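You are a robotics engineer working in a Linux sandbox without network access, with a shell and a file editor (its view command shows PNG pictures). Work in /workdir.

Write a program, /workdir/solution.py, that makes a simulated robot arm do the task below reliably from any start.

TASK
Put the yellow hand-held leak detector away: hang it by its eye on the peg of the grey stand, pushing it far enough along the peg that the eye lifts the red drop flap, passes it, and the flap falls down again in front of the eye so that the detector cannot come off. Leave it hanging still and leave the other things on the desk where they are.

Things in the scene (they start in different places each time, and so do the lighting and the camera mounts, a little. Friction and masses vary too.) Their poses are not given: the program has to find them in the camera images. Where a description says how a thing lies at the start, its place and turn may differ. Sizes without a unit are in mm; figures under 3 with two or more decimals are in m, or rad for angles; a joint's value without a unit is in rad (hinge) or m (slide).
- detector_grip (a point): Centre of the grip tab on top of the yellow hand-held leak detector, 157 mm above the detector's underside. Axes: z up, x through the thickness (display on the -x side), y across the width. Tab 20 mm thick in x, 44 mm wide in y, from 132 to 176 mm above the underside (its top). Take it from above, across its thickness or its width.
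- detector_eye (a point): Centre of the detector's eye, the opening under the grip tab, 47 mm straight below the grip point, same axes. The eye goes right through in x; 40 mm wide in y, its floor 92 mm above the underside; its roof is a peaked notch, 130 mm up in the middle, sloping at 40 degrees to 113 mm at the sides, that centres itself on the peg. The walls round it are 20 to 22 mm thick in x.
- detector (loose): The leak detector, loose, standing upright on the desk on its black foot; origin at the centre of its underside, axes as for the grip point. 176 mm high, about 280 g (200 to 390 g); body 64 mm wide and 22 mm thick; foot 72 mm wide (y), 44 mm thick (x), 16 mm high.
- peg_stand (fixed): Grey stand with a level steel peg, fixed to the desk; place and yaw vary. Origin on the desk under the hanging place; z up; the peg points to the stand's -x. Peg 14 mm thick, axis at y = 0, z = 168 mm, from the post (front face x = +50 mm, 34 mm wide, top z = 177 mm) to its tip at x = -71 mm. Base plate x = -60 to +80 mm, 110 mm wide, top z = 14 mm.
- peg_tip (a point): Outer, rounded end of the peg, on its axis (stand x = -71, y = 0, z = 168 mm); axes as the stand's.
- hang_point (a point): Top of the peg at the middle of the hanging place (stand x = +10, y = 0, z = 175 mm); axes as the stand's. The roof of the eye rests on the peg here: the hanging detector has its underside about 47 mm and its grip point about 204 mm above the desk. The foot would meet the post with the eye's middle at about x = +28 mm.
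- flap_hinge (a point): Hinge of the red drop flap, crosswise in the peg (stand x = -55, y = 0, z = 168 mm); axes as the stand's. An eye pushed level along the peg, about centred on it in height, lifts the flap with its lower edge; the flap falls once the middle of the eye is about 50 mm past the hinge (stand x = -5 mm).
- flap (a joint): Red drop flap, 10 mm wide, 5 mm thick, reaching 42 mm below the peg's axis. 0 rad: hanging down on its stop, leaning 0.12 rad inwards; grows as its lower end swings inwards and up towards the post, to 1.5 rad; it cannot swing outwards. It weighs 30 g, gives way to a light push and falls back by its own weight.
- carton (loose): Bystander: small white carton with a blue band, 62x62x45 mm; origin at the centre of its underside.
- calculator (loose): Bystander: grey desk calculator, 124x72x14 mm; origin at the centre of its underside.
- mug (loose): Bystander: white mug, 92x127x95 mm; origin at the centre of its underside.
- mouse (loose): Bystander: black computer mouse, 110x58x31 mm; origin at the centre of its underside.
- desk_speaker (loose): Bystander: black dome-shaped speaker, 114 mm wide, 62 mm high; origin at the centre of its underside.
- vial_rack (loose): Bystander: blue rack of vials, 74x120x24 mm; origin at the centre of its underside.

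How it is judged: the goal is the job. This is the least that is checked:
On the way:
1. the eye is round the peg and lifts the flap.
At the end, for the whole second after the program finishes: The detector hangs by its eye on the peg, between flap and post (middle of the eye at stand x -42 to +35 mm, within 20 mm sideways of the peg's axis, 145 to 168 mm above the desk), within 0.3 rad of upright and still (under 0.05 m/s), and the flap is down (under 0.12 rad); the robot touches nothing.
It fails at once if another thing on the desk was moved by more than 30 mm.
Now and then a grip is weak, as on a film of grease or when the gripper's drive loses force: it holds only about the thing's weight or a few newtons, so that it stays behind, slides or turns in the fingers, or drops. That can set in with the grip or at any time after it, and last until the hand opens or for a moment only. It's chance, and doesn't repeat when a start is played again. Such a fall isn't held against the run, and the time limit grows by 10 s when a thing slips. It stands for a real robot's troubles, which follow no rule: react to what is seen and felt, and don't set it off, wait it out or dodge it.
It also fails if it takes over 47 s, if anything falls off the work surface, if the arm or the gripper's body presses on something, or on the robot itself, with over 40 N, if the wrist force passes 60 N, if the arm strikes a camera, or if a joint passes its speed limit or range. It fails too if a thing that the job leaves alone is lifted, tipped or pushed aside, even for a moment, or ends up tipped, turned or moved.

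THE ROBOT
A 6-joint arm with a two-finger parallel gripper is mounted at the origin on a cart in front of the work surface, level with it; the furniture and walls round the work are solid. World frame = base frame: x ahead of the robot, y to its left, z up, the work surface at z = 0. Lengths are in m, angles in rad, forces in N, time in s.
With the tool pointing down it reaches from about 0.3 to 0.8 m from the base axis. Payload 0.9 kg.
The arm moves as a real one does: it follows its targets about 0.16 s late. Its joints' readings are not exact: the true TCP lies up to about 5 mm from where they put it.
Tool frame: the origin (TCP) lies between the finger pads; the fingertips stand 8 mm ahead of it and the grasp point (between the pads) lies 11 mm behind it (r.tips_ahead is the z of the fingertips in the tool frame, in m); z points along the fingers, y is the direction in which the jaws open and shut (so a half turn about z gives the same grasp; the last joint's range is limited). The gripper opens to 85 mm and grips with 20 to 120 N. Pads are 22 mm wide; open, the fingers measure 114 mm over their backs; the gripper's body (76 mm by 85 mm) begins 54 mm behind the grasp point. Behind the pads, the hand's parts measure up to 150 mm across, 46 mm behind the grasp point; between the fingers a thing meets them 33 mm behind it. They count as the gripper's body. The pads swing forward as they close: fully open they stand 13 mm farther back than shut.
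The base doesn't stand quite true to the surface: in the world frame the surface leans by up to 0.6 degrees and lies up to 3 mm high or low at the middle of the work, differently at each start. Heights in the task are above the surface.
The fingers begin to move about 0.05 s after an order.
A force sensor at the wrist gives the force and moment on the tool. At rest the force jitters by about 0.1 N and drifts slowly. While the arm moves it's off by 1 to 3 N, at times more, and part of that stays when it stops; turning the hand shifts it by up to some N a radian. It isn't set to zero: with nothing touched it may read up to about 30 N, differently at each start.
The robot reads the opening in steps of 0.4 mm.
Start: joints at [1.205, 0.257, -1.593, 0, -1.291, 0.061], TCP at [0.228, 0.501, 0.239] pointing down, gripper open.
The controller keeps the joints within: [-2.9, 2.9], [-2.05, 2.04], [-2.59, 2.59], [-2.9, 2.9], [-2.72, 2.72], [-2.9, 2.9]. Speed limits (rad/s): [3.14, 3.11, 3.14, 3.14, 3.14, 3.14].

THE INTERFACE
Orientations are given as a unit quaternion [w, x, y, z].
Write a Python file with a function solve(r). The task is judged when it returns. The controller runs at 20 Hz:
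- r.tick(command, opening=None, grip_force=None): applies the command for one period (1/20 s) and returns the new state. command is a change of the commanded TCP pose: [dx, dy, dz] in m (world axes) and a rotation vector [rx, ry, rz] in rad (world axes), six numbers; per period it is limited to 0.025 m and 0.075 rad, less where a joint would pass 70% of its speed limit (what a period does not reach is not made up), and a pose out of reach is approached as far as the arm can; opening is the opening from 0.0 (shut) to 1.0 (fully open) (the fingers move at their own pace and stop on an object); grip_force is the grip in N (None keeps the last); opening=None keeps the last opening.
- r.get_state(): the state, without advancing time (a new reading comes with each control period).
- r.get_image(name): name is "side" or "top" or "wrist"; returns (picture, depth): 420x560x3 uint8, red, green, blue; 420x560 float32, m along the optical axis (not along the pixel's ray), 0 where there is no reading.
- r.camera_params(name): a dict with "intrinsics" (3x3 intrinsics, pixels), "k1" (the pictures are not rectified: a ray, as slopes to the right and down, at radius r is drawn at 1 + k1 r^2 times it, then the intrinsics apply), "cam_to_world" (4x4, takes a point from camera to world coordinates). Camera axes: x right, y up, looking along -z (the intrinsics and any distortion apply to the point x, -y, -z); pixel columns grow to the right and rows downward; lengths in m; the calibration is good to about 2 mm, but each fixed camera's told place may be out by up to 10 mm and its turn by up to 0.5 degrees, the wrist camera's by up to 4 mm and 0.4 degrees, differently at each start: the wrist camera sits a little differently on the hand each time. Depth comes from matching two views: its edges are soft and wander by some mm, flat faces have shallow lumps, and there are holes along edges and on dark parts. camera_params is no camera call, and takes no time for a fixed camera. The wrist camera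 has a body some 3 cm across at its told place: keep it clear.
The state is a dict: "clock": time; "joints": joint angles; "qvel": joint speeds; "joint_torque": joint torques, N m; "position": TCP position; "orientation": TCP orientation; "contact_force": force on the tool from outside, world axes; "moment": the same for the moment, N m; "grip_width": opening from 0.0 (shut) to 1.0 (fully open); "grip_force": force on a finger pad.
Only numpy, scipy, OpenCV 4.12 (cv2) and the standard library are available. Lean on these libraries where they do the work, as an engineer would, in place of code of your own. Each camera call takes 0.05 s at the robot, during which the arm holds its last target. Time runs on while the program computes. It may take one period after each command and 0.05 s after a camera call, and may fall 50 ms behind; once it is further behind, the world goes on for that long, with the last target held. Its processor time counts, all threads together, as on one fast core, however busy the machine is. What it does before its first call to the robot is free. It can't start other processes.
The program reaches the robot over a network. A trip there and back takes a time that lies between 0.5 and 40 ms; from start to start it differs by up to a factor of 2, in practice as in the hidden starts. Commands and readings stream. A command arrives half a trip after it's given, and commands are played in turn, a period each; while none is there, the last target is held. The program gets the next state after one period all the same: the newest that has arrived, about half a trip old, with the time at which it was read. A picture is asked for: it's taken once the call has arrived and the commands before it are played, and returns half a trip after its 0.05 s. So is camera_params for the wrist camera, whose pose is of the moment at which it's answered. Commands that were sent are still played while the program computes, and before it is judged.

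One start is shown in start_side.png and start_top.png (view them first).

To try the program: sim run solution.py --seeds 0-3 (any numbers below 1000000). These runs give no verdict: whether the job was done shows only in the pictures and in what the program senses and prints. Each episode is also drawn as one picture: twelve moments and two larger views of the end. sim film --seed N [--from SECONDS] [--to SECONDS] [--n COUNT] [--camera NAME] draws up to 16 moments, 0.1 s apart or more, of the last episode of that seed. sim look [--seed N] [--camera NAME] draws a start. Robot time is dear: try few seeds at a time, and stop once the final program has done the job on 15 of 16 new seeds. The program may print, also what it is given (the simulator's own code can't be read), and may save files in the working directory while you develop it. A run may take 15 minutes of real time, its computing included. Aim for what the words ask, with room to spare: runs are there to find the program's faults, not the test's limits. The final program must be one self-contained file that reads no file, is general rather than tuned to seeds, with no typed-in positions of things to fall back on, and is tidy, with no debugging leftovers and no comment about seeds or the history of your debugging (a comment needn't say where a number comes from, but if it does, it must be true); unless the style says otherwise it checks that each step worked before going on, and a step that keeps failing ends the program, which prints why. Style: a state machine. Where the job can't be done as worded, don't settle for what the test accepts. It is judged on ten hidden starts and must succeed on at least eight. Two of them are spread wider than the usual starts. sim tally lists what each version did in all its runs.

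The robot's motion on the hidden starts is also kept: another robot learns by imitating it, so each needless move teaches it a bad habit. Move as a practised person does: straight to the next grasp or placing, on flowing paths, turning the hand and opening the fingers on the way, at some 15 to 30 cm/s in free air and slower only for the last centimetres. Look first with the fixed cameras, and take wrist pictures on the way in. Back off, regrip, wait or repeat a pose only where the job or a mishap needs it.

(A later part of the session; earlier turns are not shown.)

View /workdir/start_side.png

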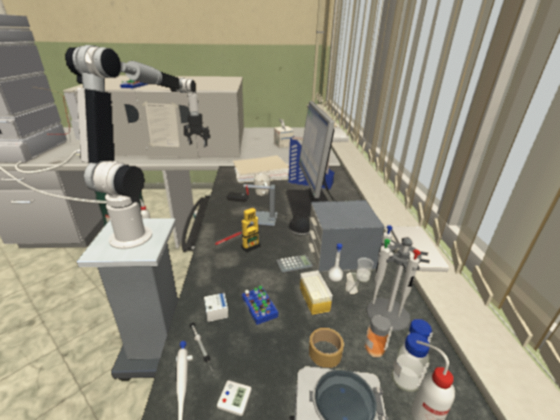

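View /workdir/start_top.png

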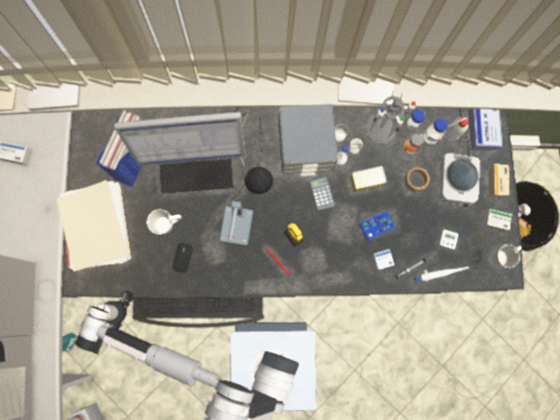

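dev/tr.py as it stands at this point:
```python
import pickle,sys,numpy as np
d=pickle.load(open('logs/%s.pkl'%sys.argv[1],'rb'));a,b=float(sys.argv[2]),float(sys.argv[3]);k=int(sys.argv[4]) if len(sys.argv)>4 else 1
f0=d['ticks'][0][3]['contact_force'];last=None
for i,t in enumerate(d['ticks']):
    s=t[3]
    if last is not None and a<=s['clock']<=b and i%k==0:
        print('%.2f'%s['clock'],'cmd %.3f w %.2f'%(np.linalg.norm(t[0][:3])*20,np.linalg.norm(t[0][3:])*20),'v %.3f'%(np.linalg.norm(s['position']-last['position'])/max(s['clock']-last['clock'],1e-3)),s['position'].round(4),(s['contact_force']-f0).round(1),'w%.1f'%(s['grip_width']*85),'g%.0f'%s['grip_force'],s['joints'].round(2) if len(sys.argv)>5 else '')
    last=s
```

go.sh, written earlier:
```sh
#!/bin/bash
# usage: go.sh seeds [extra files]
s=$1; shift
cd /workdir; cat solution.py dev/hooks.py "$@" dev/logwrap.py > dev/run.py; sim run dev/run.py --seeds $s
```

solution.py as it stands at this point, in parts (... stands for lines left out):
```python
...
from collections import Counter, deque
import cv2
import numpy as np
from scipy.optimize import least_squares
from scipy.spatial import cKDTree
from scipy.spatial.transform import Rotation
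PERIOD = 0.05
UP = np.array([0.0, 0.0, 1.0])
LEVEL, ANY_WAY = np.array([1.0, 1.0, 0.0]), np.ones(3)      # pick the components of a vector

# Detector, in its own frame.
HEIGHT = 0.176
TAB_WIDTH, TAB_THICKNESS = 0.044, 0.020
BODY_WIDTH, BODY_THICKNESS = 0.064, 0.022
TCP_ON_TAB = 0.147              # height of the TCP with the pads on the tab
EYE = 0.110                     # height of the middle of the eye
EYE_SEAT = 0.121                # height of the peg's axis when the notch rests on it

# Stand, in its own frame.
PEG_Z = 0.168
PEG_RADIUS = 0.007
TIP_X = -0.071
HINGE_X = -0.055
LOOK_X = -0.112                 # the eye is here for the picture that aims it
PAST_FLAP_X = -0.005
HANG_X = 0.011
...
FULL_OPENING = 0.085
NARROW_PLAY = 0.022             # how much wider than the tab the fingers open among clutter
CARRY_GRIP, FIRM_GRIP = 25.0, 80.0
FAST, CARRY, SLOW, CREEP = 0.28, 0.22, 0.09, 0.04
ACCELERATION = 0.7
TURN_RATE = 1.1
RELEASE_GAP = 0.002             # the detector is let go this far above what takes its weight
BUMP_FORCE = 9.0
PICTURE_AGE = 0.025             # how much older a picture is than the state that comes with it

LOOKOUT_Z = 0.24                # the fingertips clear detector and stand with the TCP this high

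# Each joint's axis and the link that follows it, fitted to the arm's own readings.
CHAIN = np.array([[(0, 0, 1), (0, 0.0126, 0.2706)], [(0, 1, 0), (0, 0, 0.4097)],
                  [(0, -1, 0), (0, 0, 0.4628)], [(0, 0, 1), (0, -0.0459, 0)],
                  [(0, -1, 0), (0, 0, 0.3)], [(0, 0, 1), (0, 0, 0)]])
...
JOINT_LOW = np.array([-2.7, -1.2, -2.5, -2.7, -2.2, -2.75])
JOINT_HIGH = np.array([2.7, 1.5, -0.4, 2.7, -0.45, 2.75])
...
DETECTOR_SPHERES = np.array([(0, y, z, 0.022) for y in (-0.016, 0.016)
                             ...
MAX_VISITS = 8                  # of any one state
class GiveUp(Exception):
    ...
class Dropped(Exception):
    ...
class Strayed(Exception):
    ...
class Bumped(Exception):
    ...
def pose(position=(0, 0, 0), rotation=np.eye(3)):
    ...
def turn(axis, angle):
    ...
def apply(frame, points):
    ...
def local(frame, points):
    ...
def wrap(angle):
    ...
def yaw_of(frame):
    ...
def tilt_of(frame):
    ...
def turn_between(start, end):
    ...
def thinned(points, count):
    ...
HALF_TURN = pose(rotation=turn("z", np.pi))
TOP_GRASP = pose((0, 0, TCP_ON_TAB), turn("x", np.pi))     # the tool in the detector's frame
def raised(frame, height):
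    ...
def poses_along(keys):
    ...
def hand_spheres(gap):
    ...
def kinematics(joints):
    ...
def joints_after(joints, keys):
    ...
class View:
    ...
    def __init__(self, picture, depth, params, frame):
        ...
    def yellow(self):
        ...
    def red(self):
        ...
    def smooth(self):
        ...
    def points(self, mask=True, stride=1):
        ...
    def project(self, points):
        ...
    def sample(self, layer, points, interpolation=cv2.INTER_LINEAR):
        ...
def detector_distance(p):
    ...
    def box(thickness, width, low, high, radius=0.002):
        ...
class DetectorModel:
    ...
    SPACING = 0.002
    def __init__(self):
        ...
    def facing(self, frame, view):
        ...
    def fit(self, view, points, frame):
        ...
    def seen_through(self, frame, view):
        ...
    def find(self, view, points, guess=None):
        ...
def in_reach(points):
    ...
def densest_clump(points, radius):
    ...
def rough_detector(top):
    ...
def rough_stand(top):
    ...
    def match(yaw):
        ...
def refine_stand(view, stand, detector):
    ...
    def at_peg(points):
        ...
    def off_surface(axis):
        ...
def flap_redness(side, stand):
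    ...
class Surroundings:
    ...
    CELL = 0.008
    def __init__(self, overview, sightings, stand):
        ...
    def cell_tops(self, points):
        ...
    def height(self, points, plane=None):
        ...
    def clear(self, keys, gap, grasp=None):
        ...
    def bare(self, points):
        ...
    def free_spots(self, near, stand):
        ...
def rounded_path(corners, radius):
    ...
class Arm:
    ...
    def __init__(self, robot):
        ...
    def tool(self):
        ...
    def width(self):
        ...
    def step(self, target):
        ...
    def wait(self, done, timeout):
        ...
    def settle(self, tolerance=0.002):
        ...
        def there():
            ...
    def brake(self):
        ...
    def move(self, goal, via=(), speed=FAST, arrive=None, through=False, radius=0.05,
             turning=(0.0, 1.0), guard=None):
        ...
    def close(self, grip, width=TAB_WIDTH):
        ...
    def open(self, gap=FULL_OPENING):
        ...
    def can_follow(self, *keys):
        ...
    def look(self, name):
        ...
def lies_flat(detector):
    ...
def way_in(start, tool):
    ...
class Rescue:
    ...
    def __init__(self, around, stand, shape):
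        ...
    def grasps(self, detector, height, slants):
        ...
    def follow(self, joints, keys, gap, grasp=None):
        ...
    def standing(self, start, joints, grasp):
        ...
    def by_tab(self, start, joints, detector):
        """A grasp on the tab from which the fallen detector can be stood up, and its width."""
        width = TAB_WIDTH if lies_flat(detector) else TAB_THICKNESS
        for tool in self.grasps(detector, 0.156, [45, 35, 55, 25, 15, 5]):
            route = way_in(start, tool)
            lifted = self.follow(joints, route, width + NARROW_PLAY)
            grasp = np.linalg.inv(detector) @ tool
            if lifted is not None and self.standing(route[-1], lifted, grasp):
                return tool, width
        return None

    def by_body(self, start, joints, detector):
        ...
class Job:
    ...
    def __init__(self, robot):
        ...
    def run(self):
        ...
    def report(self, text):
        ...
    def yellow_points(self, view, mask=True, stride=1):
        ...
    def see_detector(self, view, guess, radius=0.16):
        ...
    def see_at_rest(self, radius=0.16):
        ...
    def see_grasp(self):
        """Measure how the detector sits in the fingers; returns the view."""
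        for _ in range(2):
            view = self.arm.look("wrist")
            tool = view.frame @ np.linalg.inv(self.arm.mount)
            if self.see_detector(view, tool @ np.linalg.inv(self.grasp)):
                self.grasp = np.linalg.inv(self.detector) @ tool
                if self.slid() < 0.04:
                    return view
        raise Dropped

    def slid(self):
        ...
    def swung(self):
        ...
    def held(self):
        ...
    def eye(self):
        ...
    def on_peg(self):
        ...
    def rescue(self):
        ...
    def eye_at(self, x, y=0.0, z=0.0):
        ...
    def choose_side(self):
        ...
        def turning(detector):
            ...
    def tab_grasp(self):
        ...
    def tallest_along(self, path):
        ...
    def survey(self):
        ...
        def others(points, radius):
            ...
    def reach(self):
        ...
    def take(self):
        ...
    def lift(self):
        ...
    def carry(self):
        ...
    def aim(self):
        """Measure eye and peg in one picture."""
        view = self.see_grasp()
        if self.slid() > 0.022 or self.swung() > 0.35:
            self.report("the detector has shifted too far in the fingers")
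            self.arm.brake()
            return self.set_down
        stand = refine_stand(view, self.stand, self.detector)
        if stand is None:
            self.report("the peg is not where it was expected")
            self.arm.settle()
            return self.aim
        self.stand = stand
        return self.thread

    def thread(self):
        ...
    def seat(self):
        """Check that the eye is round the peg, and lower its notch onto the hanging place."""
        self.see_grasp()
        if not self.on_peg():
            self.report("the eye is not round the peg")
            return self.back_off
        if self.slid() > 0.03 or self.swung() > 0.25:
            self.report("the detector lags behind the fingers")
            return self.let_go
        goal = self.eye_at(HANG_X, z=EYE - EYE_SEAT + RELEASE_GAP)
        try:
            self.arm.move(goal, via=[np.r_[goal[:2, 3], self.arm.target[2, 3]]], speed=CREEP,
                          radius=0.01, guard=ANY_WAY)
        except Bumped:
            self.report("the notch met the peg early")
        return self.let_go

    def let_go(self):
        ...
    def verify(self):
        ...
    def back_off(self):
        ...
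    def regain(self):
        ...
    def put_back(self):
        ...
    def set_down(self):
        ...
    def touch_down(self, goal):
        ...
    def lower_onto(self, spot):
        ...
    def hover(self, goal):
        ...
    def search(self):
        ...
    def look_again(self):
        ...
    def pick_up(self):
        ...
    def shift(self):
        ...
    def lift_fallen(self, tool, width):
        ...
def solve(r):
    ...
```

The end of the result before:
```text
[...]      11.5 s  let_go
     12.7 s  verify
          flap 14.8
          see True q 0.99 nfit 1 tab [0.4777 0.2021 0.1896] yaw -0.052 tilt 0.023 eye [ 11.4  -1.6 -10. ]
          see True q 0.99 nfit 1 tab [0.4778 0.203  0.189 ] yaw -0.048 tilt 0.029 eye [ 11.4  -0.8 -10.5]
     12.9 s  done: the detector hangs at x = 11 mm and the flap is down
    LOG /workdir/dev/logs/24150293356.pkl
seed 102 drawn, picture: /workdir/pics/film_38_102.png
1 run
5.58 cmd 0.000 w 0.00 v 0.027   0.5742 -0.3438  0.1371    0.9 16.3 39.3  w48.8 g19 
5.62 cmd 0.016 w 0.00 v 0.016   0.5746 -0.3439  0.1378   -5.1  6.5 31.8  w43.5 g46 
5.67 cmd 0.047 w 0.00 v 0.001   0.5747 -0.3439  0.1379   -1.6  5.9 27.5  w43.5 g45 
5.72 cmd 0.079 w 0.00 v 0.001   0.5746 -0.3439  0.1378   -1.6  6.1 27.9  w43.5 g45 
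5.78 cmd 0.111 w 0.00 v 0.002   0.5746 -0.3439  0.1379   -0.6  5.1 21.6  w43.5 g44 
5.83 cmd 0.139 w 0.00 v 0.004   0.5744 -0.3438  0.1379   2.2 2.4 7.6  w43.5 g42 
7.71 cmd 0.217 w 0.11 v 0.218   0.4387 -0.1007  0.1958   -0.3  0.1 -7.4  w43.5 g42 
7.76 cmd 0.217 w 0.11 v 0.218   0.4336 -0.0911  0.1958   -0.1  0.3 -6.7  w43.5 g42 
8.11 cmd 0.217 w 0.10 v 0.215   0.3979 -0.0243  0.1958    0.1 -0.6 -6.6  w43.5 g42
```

```bash
cd /workdir; cat > dev/f6.py <<'E'
_tg=Job.tab_grasp
Job.tab_grasp=lambda s:_tg(s)@pose((0,OFF,0))
def carry(s): raise GiveUp('test over')
Job.carry=carry
E
cat > dev/f7.py <<'E'
_cl=Arm.close
def close(s,grip,width=TAB_WIDTH):
    s.grip=grip;s.opening=(width+.010)/FULL_OPENING
    s.wait(lambda:s.width()<width+.022,.5)
    for g in (.007,.004,.001):
        s.opening=(width+g)/FULL_OPENING;s.step(s.target)
    return _cl(s,grip,width)
Arm.close=close
E
for o in -.005 .005; do echo "OFF=$o" > dev/off_.py; dev/go.sh 102 dev/off_.py dev/f6.py | grep -E 'peaks|grasp|lift'; done; echo "OFF=-.005" > dev/off_.py; dev/go.sh 102 dev/off_.py dev/f6.py dev/f7.py| grep -E 'peaks|grasp|lift'
```

```text
  peaks (forces smoothed over 0.04 s; joint_speed as a share of its limit): {'wrist_N': 24.01, 'joint_speed': 0.22}
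      5.6 s  lift
          grasp [ 2.6 -0.3 -0.6] [-0.003 -0.006  0.011]
  peaks (forces smoothed over 0.04 s; joint_speed as a share of its limit): {'wrist_N': 36.95, 'joint_speed': 0.23}
      5.6 s  lift
          grasp [ 2.1  0.3 -0.4] [ 0.007 -0.007  0.001]
  peaks (forces smoothed over 0.04 s; joint_speed as a share of its limit): {'wrist_N': 27.43, 'joint_speed': 0.22}
      5.7 s  lift
          grasp [ 2.6  0.6 -0.7] [ 0.01  -0.005  0.006]
```

```bash
cd /workdir; sim run solution.py --seeds 108-115 | grep -vE ' s  (survey|reach|take|lift|carry|aim|thread|seat|let_go|verify)$|printed'; sim tally | tail -8
python - <<'E'
import cv2,glob,numpy as np,os
T=[]
for s in range(100,116):
    f=[p for p in sorted(glob.glob(f'pics/film_*_{s}.png'),key=os.path.getmtime)]
    I=cv2.imread(f[0] if s==102 else f[-1]);T.append(cv2.resize(I[675:,:600],(450,338),interpolation=cv2.INTER_AREA))
cv2.imwrite('dev/o0.png',np.vstack([np.hstack(T[i:i+4]) for i in range(0,16,4)]))
E
```

View /workdir/dev/o0.png

```text
seed 108: ran (12.76 s, 0.22 s of it while the program computed)
  peaks (forces smoothed over 0.04 s; joint_speed as a share of its limit): {'wrist_N': 4.33, 'joint_speed': 0.26}
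     11.4 s  done: the detector hangs at x = 12 mm and the flap is down
seed 109: ran (12.05 s, 0.23 s of it while the program computed)
  peaks (forces smoothed over 0.04 s; joint_speed as a share of its limit): {'wrist_N': 8.69, 'joint_speed': 0.42}
     10.7 s  done: the detector hangs at x = 12 mm and the flap is down
seed 110: ran (12.38 s, 0.24 s of it while the program computed)
  peaks (forces smoothed over 0.04 s; joint_speed as a share of its limit): {'wrist_N': 7.37, 'joint_speed': 0.47}
     11.1 s  done: the detector hangs at x = 12 mm and the flap is down
seed 111: ran (11.84 s, 0.24 s of it while the program computed)
  peaks (forces smoothed over 0.04 s; joint_speed as a share of its limit): {'wrist_N': 3.82, 'joint_speed': 0.22}
     10.5 s  done: the detector hangs at x = 12 mm and the flap is down
seed 112: ran (13.43 s, 0.21 s of it while the program computed)
  peaks (forces smoothed over 0.04 s; joint_speed as a share of its limit): {'wrist_N': 3.84, 'joint_speed': 0.49}
     12.1 s  done: the detector hangs at x = 12 mm and the flap is down
seed 113: ran (11.56 s, 0.26 s of it while the program computed)
  peaks (forces smoothed over 0.04 s; joint_speed as a share of its limit): {'wrist_N': 10.81, 'joint_speed': 0.47}
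     10.2 s  done: the detector hangs at x = 12 mm and the flap is down
seed 114: ran (11.77 s, 0.26 s of it while the program computed)
  peaks (forces smoothed over 0.04 s; joint_speed as a share of its limit): {'wrist_N': 25.31, 'joint_speed': 0.27}
     10.5 s  done: the detector hangs at x = 12 mm and the flap is down
seed 115: ran (13.74 s, 0.24 s of it while the program computed)
  peaks (forces smoothed over 0.04 s; joint_speed as a share of its limit): {'wrist_N': 43.86, 'joint_speed': 0.28}
      5.0 s  the fingers did not get the tab
      5.0 s  search
     12.4 s  done: the detector hangs at x = 12 mm and the flap is down
seed 108 drawn, picture: /workdir/pics/film_49_108.png
seed 109 drawn, picture: /workdir/pics/film_49_109.png
seed 110 drawn, picture: /workdir/pics/film_49_110.png
seed 111 drawn, picture: /workdir/pics/film_49_111.png
seed 112 drawn, picture: /workdir/pics/film_49_112.png
seed 113 drawn, picture: /workdir/pics/film_49_113.png
seed 114 drawn, picture: /workdir/pics/film_49_114.png
seed 115 drawn, picture: /workdir/pics/film_49_115.png
8 run
version 11, dev/run.py: 1 runs, on seeds 14; peak wrist force 44 N, highest fall 31 mm, largest shift of a thing to be left alone 0 mm
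version 12, dev/run.py: 1 runs, on seeds 11; peak wrist force 17 N, highest fall 45 mm, largest shift of a thing to be left alone 15 mm
version 13, dev/run.py: 1 runs, on seeds 8; peak wrist force 25 N, highest fall 11 mm, largest shift of a thing to be left alone 0 mm
version 14, solution.py as it stands: 16 runs, on seeds 100-115; peak wrist force 44 N, highest fall 1 mm, largest shift of a thing to be left alone 0 mm
version 15, dev/run.py: 1 runs, on seeds 102; peak wrist force 28 N, highest fall 0 mm, largest shift of a thing to be left alone 0 mm
version 16, dev/run.py: 1 runs, on seeds 102; peak wrist force 24 N, highest fall 0 mm, largest shift of a thing to be left alone 0 mm
version 17, dev/run.py: 1 runs, on seeds 102; peak wrist force 37 N, highest fall 0 mm, largest shift of a thing to be left alone 0 mm
version 18, dev/run.py: 1 runs, on seeds 102; peak wrist force 27 N, highest fall 0 mm, largest shift of a thing to be left alone 0 mm
```

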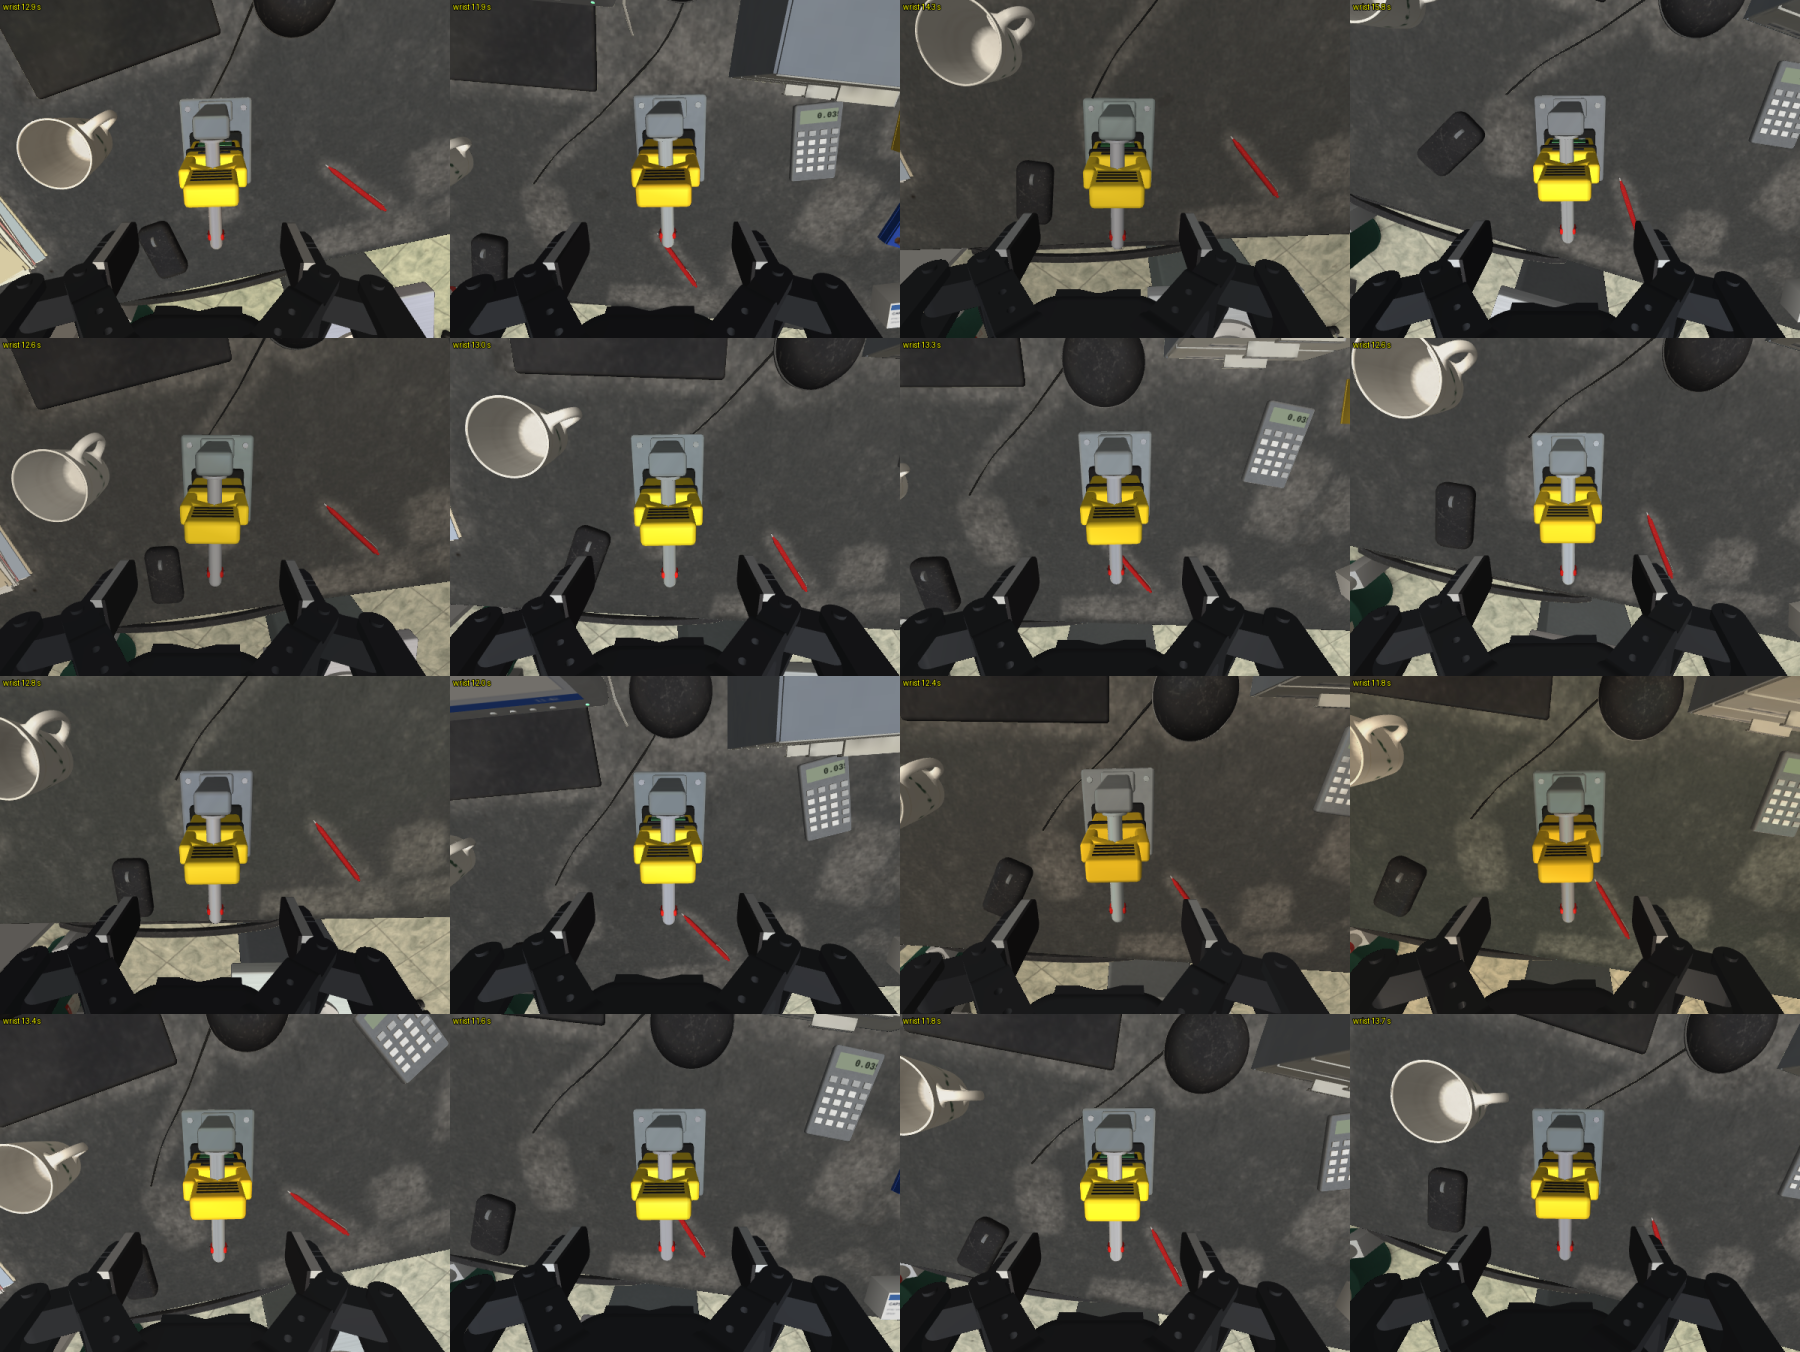

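```bash
cd /workdir; cat > dev/f8.py <<'E'
def carry(s): raise GiveUp('test over')
Job.carry=carry
_cl=Arm.close
def close(s,*a):
    j=JOB[0];v=s.look('wrist');old=j.detector;j.see_detector(v,old)
    t=v.frame@np.linalg.inv(s.mount)
    print('      static tab in tool',(local(t,apply(j.detector,UP*.147))*1e3).round(1),'moving-static',(local(j.detector,apply(old,UP*.147))*1e3).round(1))
    j.detector=old
    return _cl(s,*a)
Arm.close=close
JOB=[];_i=Job.__init__
def init(s,r):JOB.append(s);_i(s,r)
Job.__init__=init
E
dev/go.sh 114-115 dev/f8.py | grep -v drawn;  dev/go.sh 111 dev/f8.py | grep -v drawn; cd dev; for f in $(ls -t logs | head -3); do echo $f; python tr.py ${f%.pkl} 3 7 | grep -vE 'w8[0-9]\.' | head -14; done
```

```text
seed 114: ran (6.69 s, 0.23 s of it while the program computed)
  peaks (forces smoothed over 0.04 s; joint_speed as a share of its limit): {'wrist_N': 26.2, 'joint_speed': 0.22}
  printed:
      0.0 s  survey
          flap 15.9
      0.3 s  reach
          see True q 0.96 nfit 1 tab [ 0.4737 -0.0724  0.1382] yaw -0.876 tilt 0.037 eye [-133.4 -137.6  -66.7]
      3.4 s  take
          see True q 0.99 nfit 1 tab [ 0.473  -0.072   0.1423] yaw -0.874 tilt 0.014 eye [-149.9 -138.4  -53.9]
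          static tab in tool [-0.7  0.2 -2.6] moving-static [  0.7   0.3 142.9]
      4.8 s  lift
          see True q 0.99 nfit 1 tab [ 0.4722 -0.0713  0.1688] yaw -0.874 tilt 0.006 eye [-150.3 -137.3  -27.4]
          grasp [ 0.9 -0.1 -2.5] [ 0.     0.006 -0.001]
      5.4 s  carry
      5.4 s  giving up: test over
    LOG /workdir/dev/logs/24272113582.pkl
seed 115: ran (8.06 s, 0.23 s of it while the program computed)
  peaks (forces smoothed over 0.04 s; joint_speed as a share of its limit): {'wrist_N': 42.5, 'joint_speed': 0.26}
  printed:
      0.0 s  survey
          flap 12.2
      0.3 s  reach
          see True q 0.99 nfit 1 tab [ 0.425  -0.2406  0.1382] yaw 0.743 tilt 0.016 eye [-201.9 -396.1  -66.8]
      3.7 s  take
          see True q 1.0 nfit 1 tab [ 0.4241 -0.2408  0.1416] yaw 0.726 tilt 0.017 eye [-213.6 -388.5  -54.6]
          static tab in tool [-0.5 -0.5 -1.9] moving-static [  0.8  -0.4 143.6]
      5.1 s  the fingers did not get the tab
      5.1 s  search
          see True q 0.99 nfit 1 tab [ 0.424  -0.2409  0.1417] yaw 0.730 tilt 0.004 eye [-213.9 -388.1  -54.5]
          see True q 0.99 nfit 1 tab [ 0.4243 -0.2411  0.1416] yaw 0.732 tilt 0.006 eye [-213.6 -388.5  -54.5]
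      5.6 s  take
          see True q 0.99 nfit 1 tab [ 0.4242 -0.2412  0.1416] yaw 0.726 tilt 0.007 eye [-213.7 -388.6  -54.6]
          static tab in tool [-0.9 -0.  -2.9] moving-static [ 1.00e-01 -0.00e+00  1.47e+02]
      6.2 s  lift
          see True q 0.99 nfit 1 tab [ 0.424  -0.2416  0.1717] yaw 0.738 tilt 0.007 eye [-214.  -388.8  -24.5]
          grasp [1.4 0.7 0.5] [ 0.003  0.005 -0.005]
      6.7 s  carry
      6.7 s  giving up: test over
    LOG /workdir/dev/logs/24273693677.pkl
2 run
seed 111: ran (6.86 s, 0.23 s of it while the program computed)
  peaks (forces smoothed over 0.04 s; joint_speed as a share of its limit): {'wrist_N': 4.66, 'joint_speed': 0.22}
  printed:
      0.0 s  survey
          flap 31.6
      0.3 s  reach
          see True q 0.98 nfit 1 tab [ 0.5139 -0.1798  0.1471] yaw -0.510 tilt 0.011 eye [-104.2 -241.5  -57.9]
      3.6 s  take
          see True q 0.99 nfit 1 tab [ 0.513  -0.1792  0.1492] yaw -0.513 tilt 0.008 eye [-117.4 -248.8  -55.8]
          static tab in tool [-1.1 -0.1 -0.5] moving-static [ 1.100e+00 -1.000e-01  1.448e+02]
      5.0 s  lift
          see True q 0.97 nfit 1 tab [ 0.5111 -0.1803  0.1753] yaw -0.510 tilt 0.001 eye [-119.9 -249.5  -29.8]
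          grasp [ 1.2  2.1 -1.2] [-0.     0.003  0.   ]
      5.5 s  carry
      5.5 s  giving up: test over
    LOG /workdir/dev/logs/24282424577.pkl
1 run
24282424577.pkl
4.77 cmd 0.000 w 0.00 v 0.002 [ 0.5143 -0.1796  0.1482] [-0.3 -0.5  0.1] w77.3 g0 
4.82 cmd 0.000 w 0.00 v 0.001 [ 0.5143 -0.1796  0.1482] [-0.5 -0.7  0. ] w70.5 g0 
4.87 cmd 0.000 w 0.00 v 0.001 [ 0.5142 -0.1795  0.1481] [-0.5 -0.6  0.1] w63.4 g0 
4.92 cmd 0.000 w 0.00 v 0.000 [ 0.5142 -0.1795  0.1481] [-0.5 -0.6  0.1] w56.3 g0 
4.97 cmd 0.000 w 0.00 v 0.002 [ 0.5142 -0.1795  0.148 ] [-0.5 -0.8 -0.1] w48.8 g0 
5.02 cmd 0.000 w 0.00 v 0.002 [ 0.5143 -0.1795  0.148 ] [0.1 0.4 2.5] w43.5 g29 
5.07 cmd 0.016 w 0.00 v 0.001 [ 0.5143 -0.1794  0.148 ] [-0.1 -0.   5.1] w43.5 g29 
5.12 cmd 0.047 w 0.00 v 0.000 [ 0.5143 -0.1794  0.148 ] [-0.3 -0.   4.8] w43.5 g29 
5.17 cmd 0.079 w 0.00 v 0.000 [ 0.5144 -0.1794  0.148 ] [-0.1  0.   4.8] w43.5 g29 
5.22 cmd 0.111 w 0.00 v 0.000 [ 0.5143 -0.1794  0.148 ] [-0.2 -0.   4.7] w43.5 g29 
5.27 cmd 0.139 w 0.00 v 0.009 [ 0.5139 -0.1793  0.1481] [ 2.6 -0.4  0.6] w43.5 g29 
5.32 cmd 0.143 w 0.00 v 0.045 [ 0.5119 -0.1787  0.1489] [-0.6 -1.6 -3.4] w43.5 g28 
5.37 cmd 0.136 w 0.00 v 0.073 [ 0.5107 -0.1784  0.1523] [-1.9 -0.7 -4. ] w43.5 g28 
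5.42 cmd 0.115 w 0.00 v 0.125 [ 0.5112 -0.1785  0.1585] [-1.2 -0.3 -4. ] w43.5 g28 
24273693677.pkl
4.92 cmd 0.000 w 0.00 v 0.001 [ 0.4251 -0.2409  0.1392] [ 0.4  0.3 -0. ] w78.4 g0 
4.97 cmd 0.000 w 0.00 v 0.000 [ 0.425  -0.2409  0.1392] [0.5 0.4 0. ] w71.7 g0 
5.02 cmd 0.000 w 0.00 v 0.001 [ 0.425  -0.2409  0.1392] [0.3 0.4 0. ] w64.9 g0 
5.07 cmd 0.000 w 0.00 v 0.002 [ 0.4251 -0.241   0.1392] [ 1.  -1.4  7.7] w57.4 g6 
5.12 cmd 0.000 w 0.00 v 0.023 [ 0.4254 -0.2412  0.1402] [-0.9 -0.5 43.1] w51.8 g21 
5.17 cmd 0.000 w 0.00 v 0.015 [ 0.4252 -0.2408  0.1408] [-6.6  7.4 38.4] w49.5 g19 
5.22 cmd 0.000 w 0.00 v 0.002 [ 0.4252 -0.2407  0.1408] [-3.7  4.3 28.7] w49.9 g14 
5.27 cmd 0.000 w 0.00 v 0.019 [ 0.4257 -0.2409  0.14  ] [0.3 0.2 0.3] w56.3 g0 
5.32 cmd 0.000 w 0.00 v 0.015 [ 0.4254 -0.2408  0.1393] [ 0.1 -0.2 -0.1] w63.4 g0 
5.37 cmd 0.000 w 0.00 v 0.010 [ 0.4251 -0.2407  0.1389] [ 0.4  0.1 -0. ] w70.5 g0 
5.95 cmd 0.000 w 0.00 v 0.006 [ 0.4236 -0.2399  0.1389] [-0.2  0.1 -0.1] w78.4 g0 
6.00 cmd 0.000 w 0.00 v 0.007 [ 0.4235 -0.2399  0.1392] [-0.   0.2  0.4] w71.7 g0 
6.05 cmd 0.000 w 0.00 v 0.008 [ 0.4235 -0.2399  0.1396] [-0.   0.1  0.1] w64.9 g0 
6.10 cmd 0.000 w 0.00 v 0.008 [ 0.4235 -0.2399  0.14  ] [0.1 0.1 0.3] w57.4 g0 
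24272113582.pkl
4.59 cmd 0.000 w 0.00 v 0.001 [ 0.474  -0.0722  0.1393] [-0.7 -0.4  0. ] w77.3 g0 
4.64 cmd 0.000 w 0.00 v 0.001 [ 0.474  -0.0722  0.1392] [-0.8 -0.5  0. ] w70.5 g0 
4.69 cmd 0.000 w 0.00 v 0.001 [ 0.474  -0.0722  0.1392] [-0.7 -0.4  0.1] w63.4 g0 
4.74 cmd 0.000 w 0.00 v 0.001 [ 0.474  -0.0721  0.1392] [-0.7 -0.4  0.1] w56.3 g0 
4.79 cmd 0.000 w 0.00 v 0.000 [ 0.474  -0.0721  0.1392] [-0.7 -0.5  0. ] w48.8 g0 
4.84 cmd 0.000 w 0.00 v 0.019 [ 0.4747 -0.0723  0.1397] [-5.9  2.2 29.1] w43.5 g41 
4.89 cmd 0.016 w 0.00 v 0.000 [ 0.4747 -0.0723  0.1397] [-4.5  1.7 25.9] w43.5 g41 
4.94 cmd 0.047 w 0.00 v 0.000 [ 0.4747 -0.0723  0.1397] [-4.8  1.6 26. ] w43.5 g41 
4.99 cmd 0.079 w 0.00 v 0.000 [ 0.4747 -0.0723  0.1397] [-4.2  1.7 25.7] w43.5 g41 
5.04 cmd 0.111 w 0.00 v 0.001 [ 0.4747 -0.0723  0.1397] [-1.8  1.7 16.7] w43.5 g39 
5.09 cmd 0.139 w 0.00 v 0.005 [ 0.4745 -0.0723  0.1398] [ 2.1  0.3 -0. ] w43.5 g39 
5.14 cmd 0.143 w 0.00 v 0.049 [ 0.4721 -0.0721  0.1405] [-1.1 -1.  -4.7] w43.5 g40 
5.19 cmd 0.136 w 0.00 v 0.075 [ 0.47   -0.0719  0.1435] [-1.5  0.3 -5.5] w43.5 g40 
5.24 cmd 0.115 w 0.00 v 0.120 [ 0.4703 -0.0719  0.1495] [-1.3  0.2 -5.6] w43.5 g40
```

```bash
cd /workdir/dev; cat > age.py <<'E'
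import sys,pickle;sys.path.insert(0,'/workdir')
from solution import *
M=DetectorModel()
for n in ('24282424577','24273693677','24272113582'):
    d=pickle.load(open(f'logs/{n}.pkl','rb'));P={n:p for n,p,_ in d['params']}
    T=lambda s:pose(s['position'],Rotation.from_quat(s['orientation'],scalar_first=True).as_matrix())
    mount=np.linalg.inv(T(d['params'][0][2]))@P['wrist']['cam_to_world']
    W=[i for i in d['imgs'] if i[0]=='wrist'][:2];o=[]
    for i in W:
        v=View(*i[1],P['wrist'],T(i[3])@mount);p=v.points(v.yellow()&v.smooth(),2);p=p[np.linalg.norm(p[:,:2]-i[3]['position'][:2],axis=1)<.08]
        o.append(apply(M.find(v,p),UP*.147))
    a,b=W[0][2:];vel=(b['position']-a['position'])/(b['clock']-a['clock'])
    print(n,'age from z %.3f'%((o[0]-o[1])[2]/vel[2]),vel.round(3),round(b['clock']-a['clock'],3))
    for i in d['imgs'][:3]:
        h=cv2.cvtColor(i[1][0],cv2.COLOR_RGB2HSV);v=View(*i[1],P[i[0]],P[i[0]]['cam_to_world'] if i[0]!='wrist' else T(i[3])@mount)
        m=(h[...,1]>120)&(h[...,0]<40)&(v.depth>0);p=v.points(m);k=np.linalg.norm(p-o[1],axis=1)<.06
        print('   ',i[0],np.percentile(h[m][k],[2,50,98],axis=0).T.round().tolist())
E
python age.py
```

```text
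24282424577 age from z 0.043 [ 0.041 -0.039 -0.099] 0.075
    top [[21.0, 23.0, 26.0], [160.0, 186.0, 195.0], [118.0, 210.0, 245.0]]
    side [[21.0, 22.0, 23.0], [158.0, 194.0, 198.0], [64.0, 174.0, 224.0]]
    wrist [[21.0, 27.0, 29.0], [179.0, 250.0, 255.0], [112.0, 251.0, 255.0]]
24273693677 age from z 0.056 [ 0.033 -0.046 -0.1  ] 0.092
    top [[23.0, 29.0, 30.0], [145.0, 161.0, 182.0], [103.0, 246.0, 251.0]]
    side [[21.0, 23.0, 29.0], [131.0, 176.0, 185.0], [66.0, 128.0, 255.0]]
    wrist [[22.0, 28.0, 30.0], [159.0, 253.0, 255.0], [64.0, 252.0, 255.0]]
24272113582 age from z 0.060 [ 0.03  -0.027 -0.106] 0.092
    top [[26.0, 29.0, 30.0], [126.0, 163.0, 183.0], [134.0, 227.0, 255.0]]
    side [[23.0, 24.0, 29.0], [151.0, 191.0, 198.0], [66.0, 139.0, 243.0]]
    wrist [[23.0, 30.0, 30.0], [145.0, 238.0, 255.0], [80.0, 254.0, 255.0]]
```

```bash
cd /workdir; python - <<'E'
exec(open('dev/ed.py').read())
rep('PICTURE_AGE = 0.025             #','PICTURE_AGE = 0.05              #')
rep('TCP_ON_TAB = 0.147              # height of the TCP with the pads on the tab','TCP_ON_TAB = 0.153              # pads on the tab, fingertips well above the shoulders')
rep('self.slid() < 0.04:','self.slid() < 0.035:')
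rep('self.slid() > 0.022','self.slid() > 0.018')
rep('self.slid() > 0.03 or','self.slid() > 0.025 or')
rep('self.grasps(detector, 0.156','self.grasps(detector, 0.159')
save()
E
F=' s  (survey|reach|take|lift|carry|aim|thread|seat|let_go|verify)$|printed|drawn'
sim run solution.py --seeds 115 | grep -vE "$F"; sim run solution.py --seeds 200-207 | grep -vE "$F"
```

```text
seed 115: ran (14.97 s, 0.23 s of it while the program computed)
  peaks (forces smoothed over 0.04 s; joint_speed as a share of its limit): {'wrist_N': 5.7, 'joint_speed': 0.28}
      5.6 s  the detector slides in the fingers
      5.6 s  put_back
      5.7 s  the detector slipped out of the fingers
      5.7 s  search
     13.7 s  done: the detector hangs at x = 12 mm and the flap is down
1 run
seed 200: ran (13.05 s, 0.26 s of it while the program computed)
  peaks (forces smoothed over 0.04 s; joint_speed as a share of its limit): {'wrist_N': 7.05, 'joint_speed': 0.3}
     11.7 s  done: the detector hangs at x = 12 mm and the flap is down
seed 201: ran (12.23 s, 0.24 s of it while the program computed)
  peaks (forces smoothed over 0.04 s; joint_speed as a share of its limit): {'wrist_N': 8.42, 'joint_speed': 0.47}
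     10.9 s  done: the detector hangs at x = 12 mm and the flap is down
seed 202: ran (12.68 s, 0.25 s of it while the program computed)
  peaks (forces smoothed over 0.04 s; joint_speed as a share of its limit): {'wrist_N': 6.42, 'joint_speed': 0.42}
     11.4 s  done: the detector hangs at x = 12 mm and the flap is down
seed 203: ran (12.32 s, 0.26 s of it while the program computed)
  peaks (forces smoothed over 0.04 s; joint_speed as a share of its limit): {'wrist_N': 7.29, 'joint_speed': 0.47}
     11.0 s  done: the detector hangs at x = 12 mm and the flap is down
seed 204: ran (12.28 s, 0.23 s of it while the program computed)
  peaks (forces smoothed over 0.04 s; joint_speed as a share of its limit): {'wrist_N': 8.37, 'joint_speed': 0.42}
     11.0 s  done: the detector hangs at x = 11 mm and the flap is down
seed 205: ran (14.12 s, 0.2 s of it while the program computed)
  peaks (forces smoothed over 0.04 s; joint_speed as a share of its limit): {'wrist_N': 7.53, 'joint_speed': 0.26}
      5.4 s  the detector slides in the fingers
      5.4 s  put_back
      5.4 s  the detector slipped out of the fingers
      5.4 s  search
     12.8 s  done: the detector hangs at x = 12 mm and the flap is down
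seed 206: ran (13.68 s, 0.26 s of it while the program computed)
  peaks (forces smoothed over 0.04 s; joint_speed as a share of its limit): {'wrist_N': 5.1, 'joint_speed': 0.22}
     12.4 s  done: the detector hangs at x = 12 mm and the flap is down
seed 207: ran (11.28 s, 0.23 s of it while the program computed)
  peaks (forces smoothed over 0.04 s; joint_speed as a share of its limit): {'wrist_N': 8.21, 'joint_speed': 0.31}
     10.0 s  done: the detector hangs at x = 12 mm and the flap is down
8 run
```

```bash
cd /workdir; F=' s  (survey|reach|take|lift|carry|aim|thread|seat|let_go|verify)$|printed|drawn'
sim run solution.py --seeds 208-215 | grep -vE "$F"; sim tally
python - <<'E'
import cv2,glob,numpy as np,os
T=[cv2.resize(cv2.imread(sorted(glob.glob(f'pics/film_*_{s}.png'),key=os.path.getmtime)[-1])[675:,:600],(400,300),interpolation=cv2.INTER_AREA) for s in range(200,216)]
cv2.imwrite('dev/o0.png',np.vstack([np.hstack(T[i:i+4]) for i in range(0,16,4)]))
E
grep -nE 'open\(.*[\x27"]|pickle|todo|seed' solution.py; wc -l solution.py; sim film --seed 215 --from 6.5 --to 12 --n 12 --camera wrist
```

View /workdir/dev/o0.png

```text
seed 208: ran (12.77 s, 0.24 s of it while the program computed)
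  peaks (forces smoothed over 0.04 s; joint_speed as a share of its limit): {'wrist_N': 3.86, 'joint_speed': 0.22}
     11.4 s  done: the detector hangs at x = 12 mm and the flap is down
seed 209: ran (11.97 s, 0.25 s of it while the program computed)
  peaks (forces smoothed over 0.04 s; joint_speed as a share of its limit): {'wrist_N': 7.86, 'joint_speed': 0.48}
     10.7 s  done: the detector hangs at x = 12 mm and the flap is down
seed 210: ran (13.53 s, 0.24 s of it while the program computed)
  peaks (forces smoothed over 0.04 s; joint_speed as a share of its limit): {'wrist_N': 10.5, 'joint_speed': 0.36}
     12.2 s  done: the detector hangs at x = 12 mm and the flap is down
seed 211: ran (11.93 s, 0.26 s of it while the program computed)
  peaks (forces smoothed over 0.04 s; joint_speed as a share of its limit): {'wrist_N': 6.98, 'joint_speed': 0.21}
     10.6 s  done: the detector hangs at x = 12 mm and the flap is down
seed 212: ran (14.25 s, 0.23 s of it while the program computed)
  peaks (forces smoothed over 0.04 s; joint_speed as a share of its limit): {'wrist_N': 7.68, 'joint_speed': 0.26}
      5.3 s  the detector slides in the fingers
      5.3 s  put_back
      5.4 s  the detector slipped out of the fingers
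      5.4 s  search
     12.9 s  done: the detector hangs at x = 11 mm and the flap is down
seed 213: ran (11.51 s, 0.23 s of it while the program computed)
  peaks (forces smoothed over 0.04 s; joint_speed as a share of its limit): {'wrist_N': 8.43, 'joint_speed': 0.48}
     10.2 s  done: the detector hangs at x = 12 mm and the flap is down
seed 214: ran (13.03 s, 0.24 s of it while the program computed)
  peaks (forces smoothed over 0.04 s; joint_speed as a share of its limit): {'wrist_N': 4.3, 'joint_speed': 0.23}
     11.7 s  done: the detector hangs at x = 12 mm and the flap is down
seed 215: ran (11.48 s, 0.23 s of it while the program computed)
  peaks (forces smoothed over 0.04 s; joint_speed as a share of its limit): {'wrist_N': 10.85, 'joint_speed': 0.48}
     10.2 s  done: the detector hangs at x = 12 mm and the flap is down
8 run
versions 1-8: 23 runs
version 9, dev/run.py: 2 runs, on seeds 13-14; peak wrist force 9 N, highest fall 44 mm, largest shift of a thing to be left alone 0 mm
version 10, dev/run.py: 1 runs, on seeds 8; peak wrist force 4 N, highest fall 21 mm, largest shift of a thing to be left alone 0 mm
version 11, dev/run.py: 1 runs, on seeds 14; peak wrist force 44 N, highest fall 31 mm, largest shift of a thing to be left alone 0 mm
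version 12, dev/run.py: 1 runs, on seeds 11; peak wrist force 17 N, highest fall 45 mm, largest shift of a thing to be left alone 15 mm
version 13, dev/run.py: 1 runs, on seeds 8; peak wrist force 25 N, highest fall 11 mm, largest shift of a thing to be left alone 0 mm
version 14, solution.py: 16 runs, on seeds 100-115; peak wrist force 44 N, highest fall 1 mm, largest shift of a thing to be left alone 0 mm
version 15, dev/run.py: 1 runs, on seeds 102; peak wrist force 28 N, highest fall 0 mm, largest shift of a thing to be left alone 0 mm
version 16, dev/run.py: 1 runs, on seeds 102; peak wrist force 24 N, highest fall 0 mm, largest shift of a thing to be left alone 0 mm
version 17, dev/run.py: 1 runs, on seeds 102; peak wrist force 37 N, highest fall 0 mm, largest shift of a thing to be left alone 0 mm
version 18, dev/run.py: 1 runs, on seeds 102; peak wrist force 27 N, highest fall 0 mm, largest shift of a thing to be left alone 0 mm
version 19, dev/run.py: 3 runs, on seeds 111,114-115; peak wrist force 42 N, highest fall 0 mm, largest shift of a thing to be left alone 0 mm
version 20, solution.py as it stands: 17 runs, on seeds 115,200-215; peak wrist force 11 N, highest fall 1 mm, largest shift of a thing to be left alone 0 mm
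1067:            self.arm.open(max(self.arm.width(), TAB_THICKNESS) + NARROW_PLAY)
1155 solution.py
picture: /workdir/pics/part_3_215.png
```

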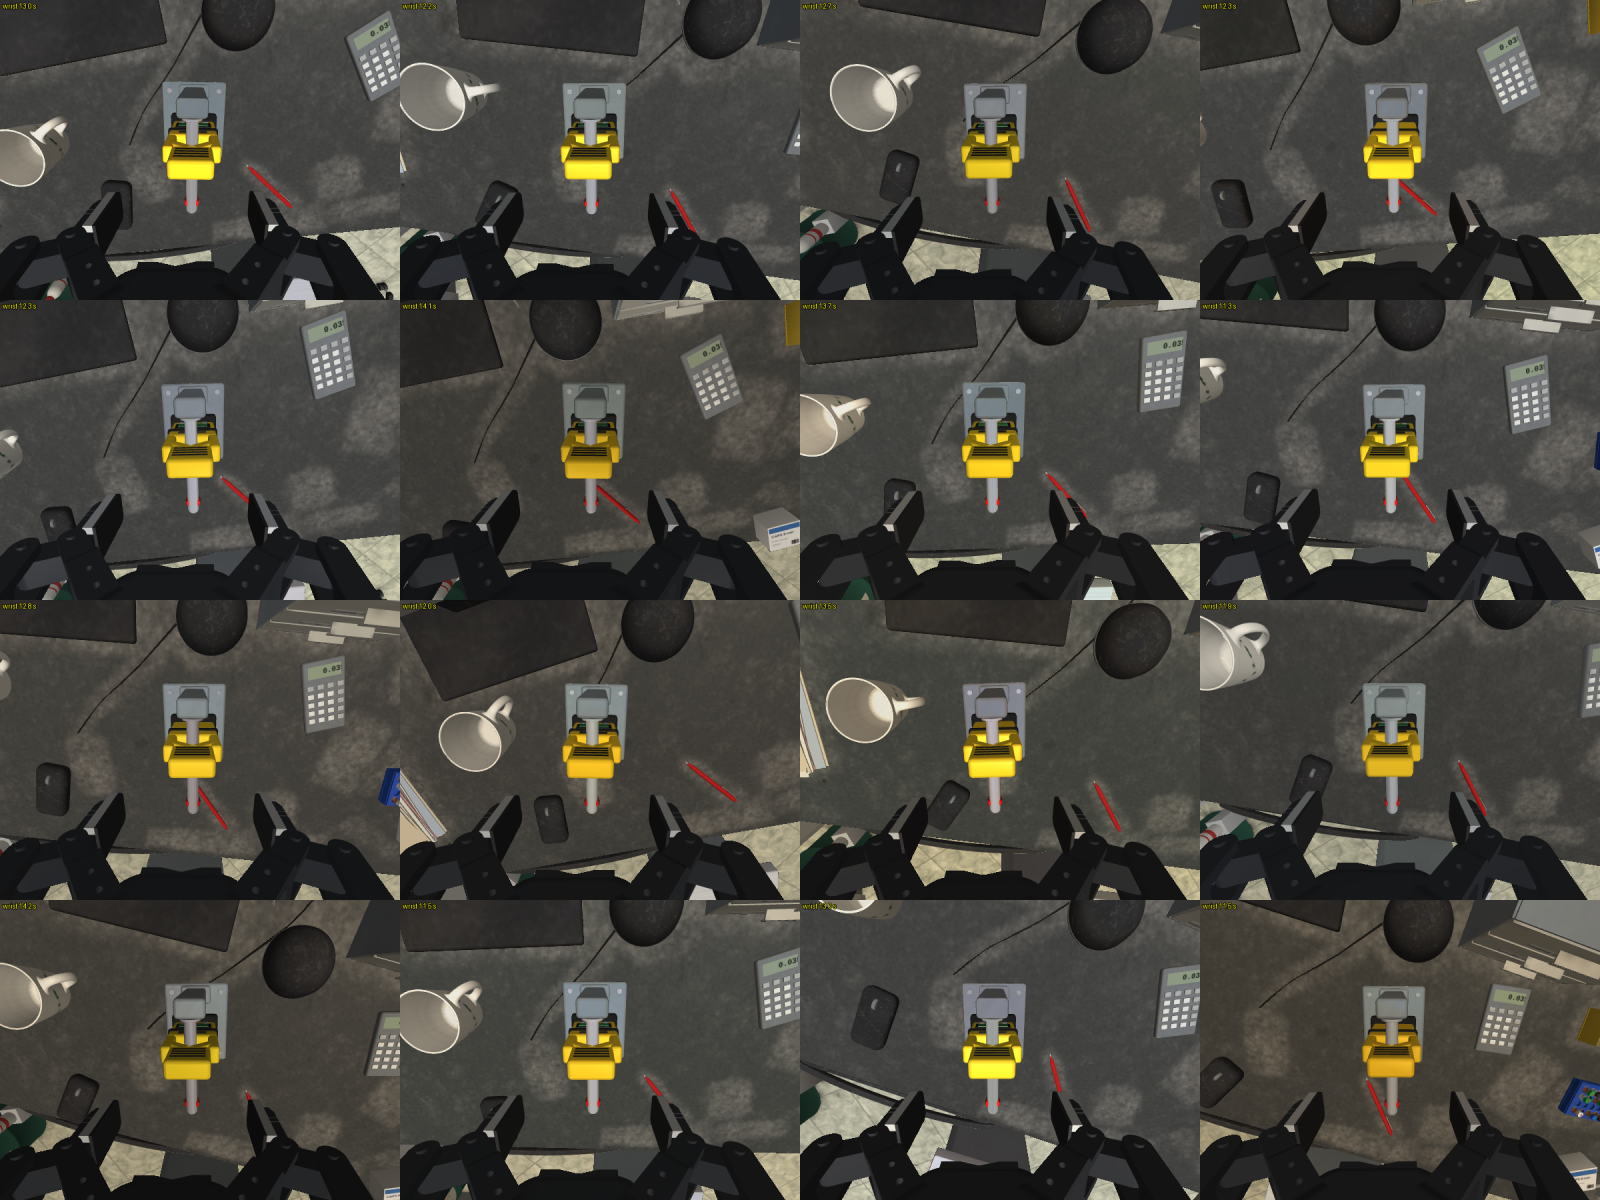

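```bash
cd /workdir; python - <<'E'
import ast,re,collections
s=open('solution.py').read();t=ast.parse(s)
names=[n.name for n in ast.walk(t) if isinstance(n,(ast.FunctionDef,ast.ClassDef))]+re.findall(r'\b[A-Z][A-Z_]{2,}\b(?=.*=)',s)
print('unused',{n for n in names if len(re.findall(r'\b'+n+r'\b',s))<2})
print('dups',[k for k,v in collections.Counter(n.name for n in ast.walk(t) if isinstance(n,ast.FunctionDef)).items() if v>1], max(map(len,s.splitlines())))
E
```

```text
unused set()
dups ['__init__'] 100
```

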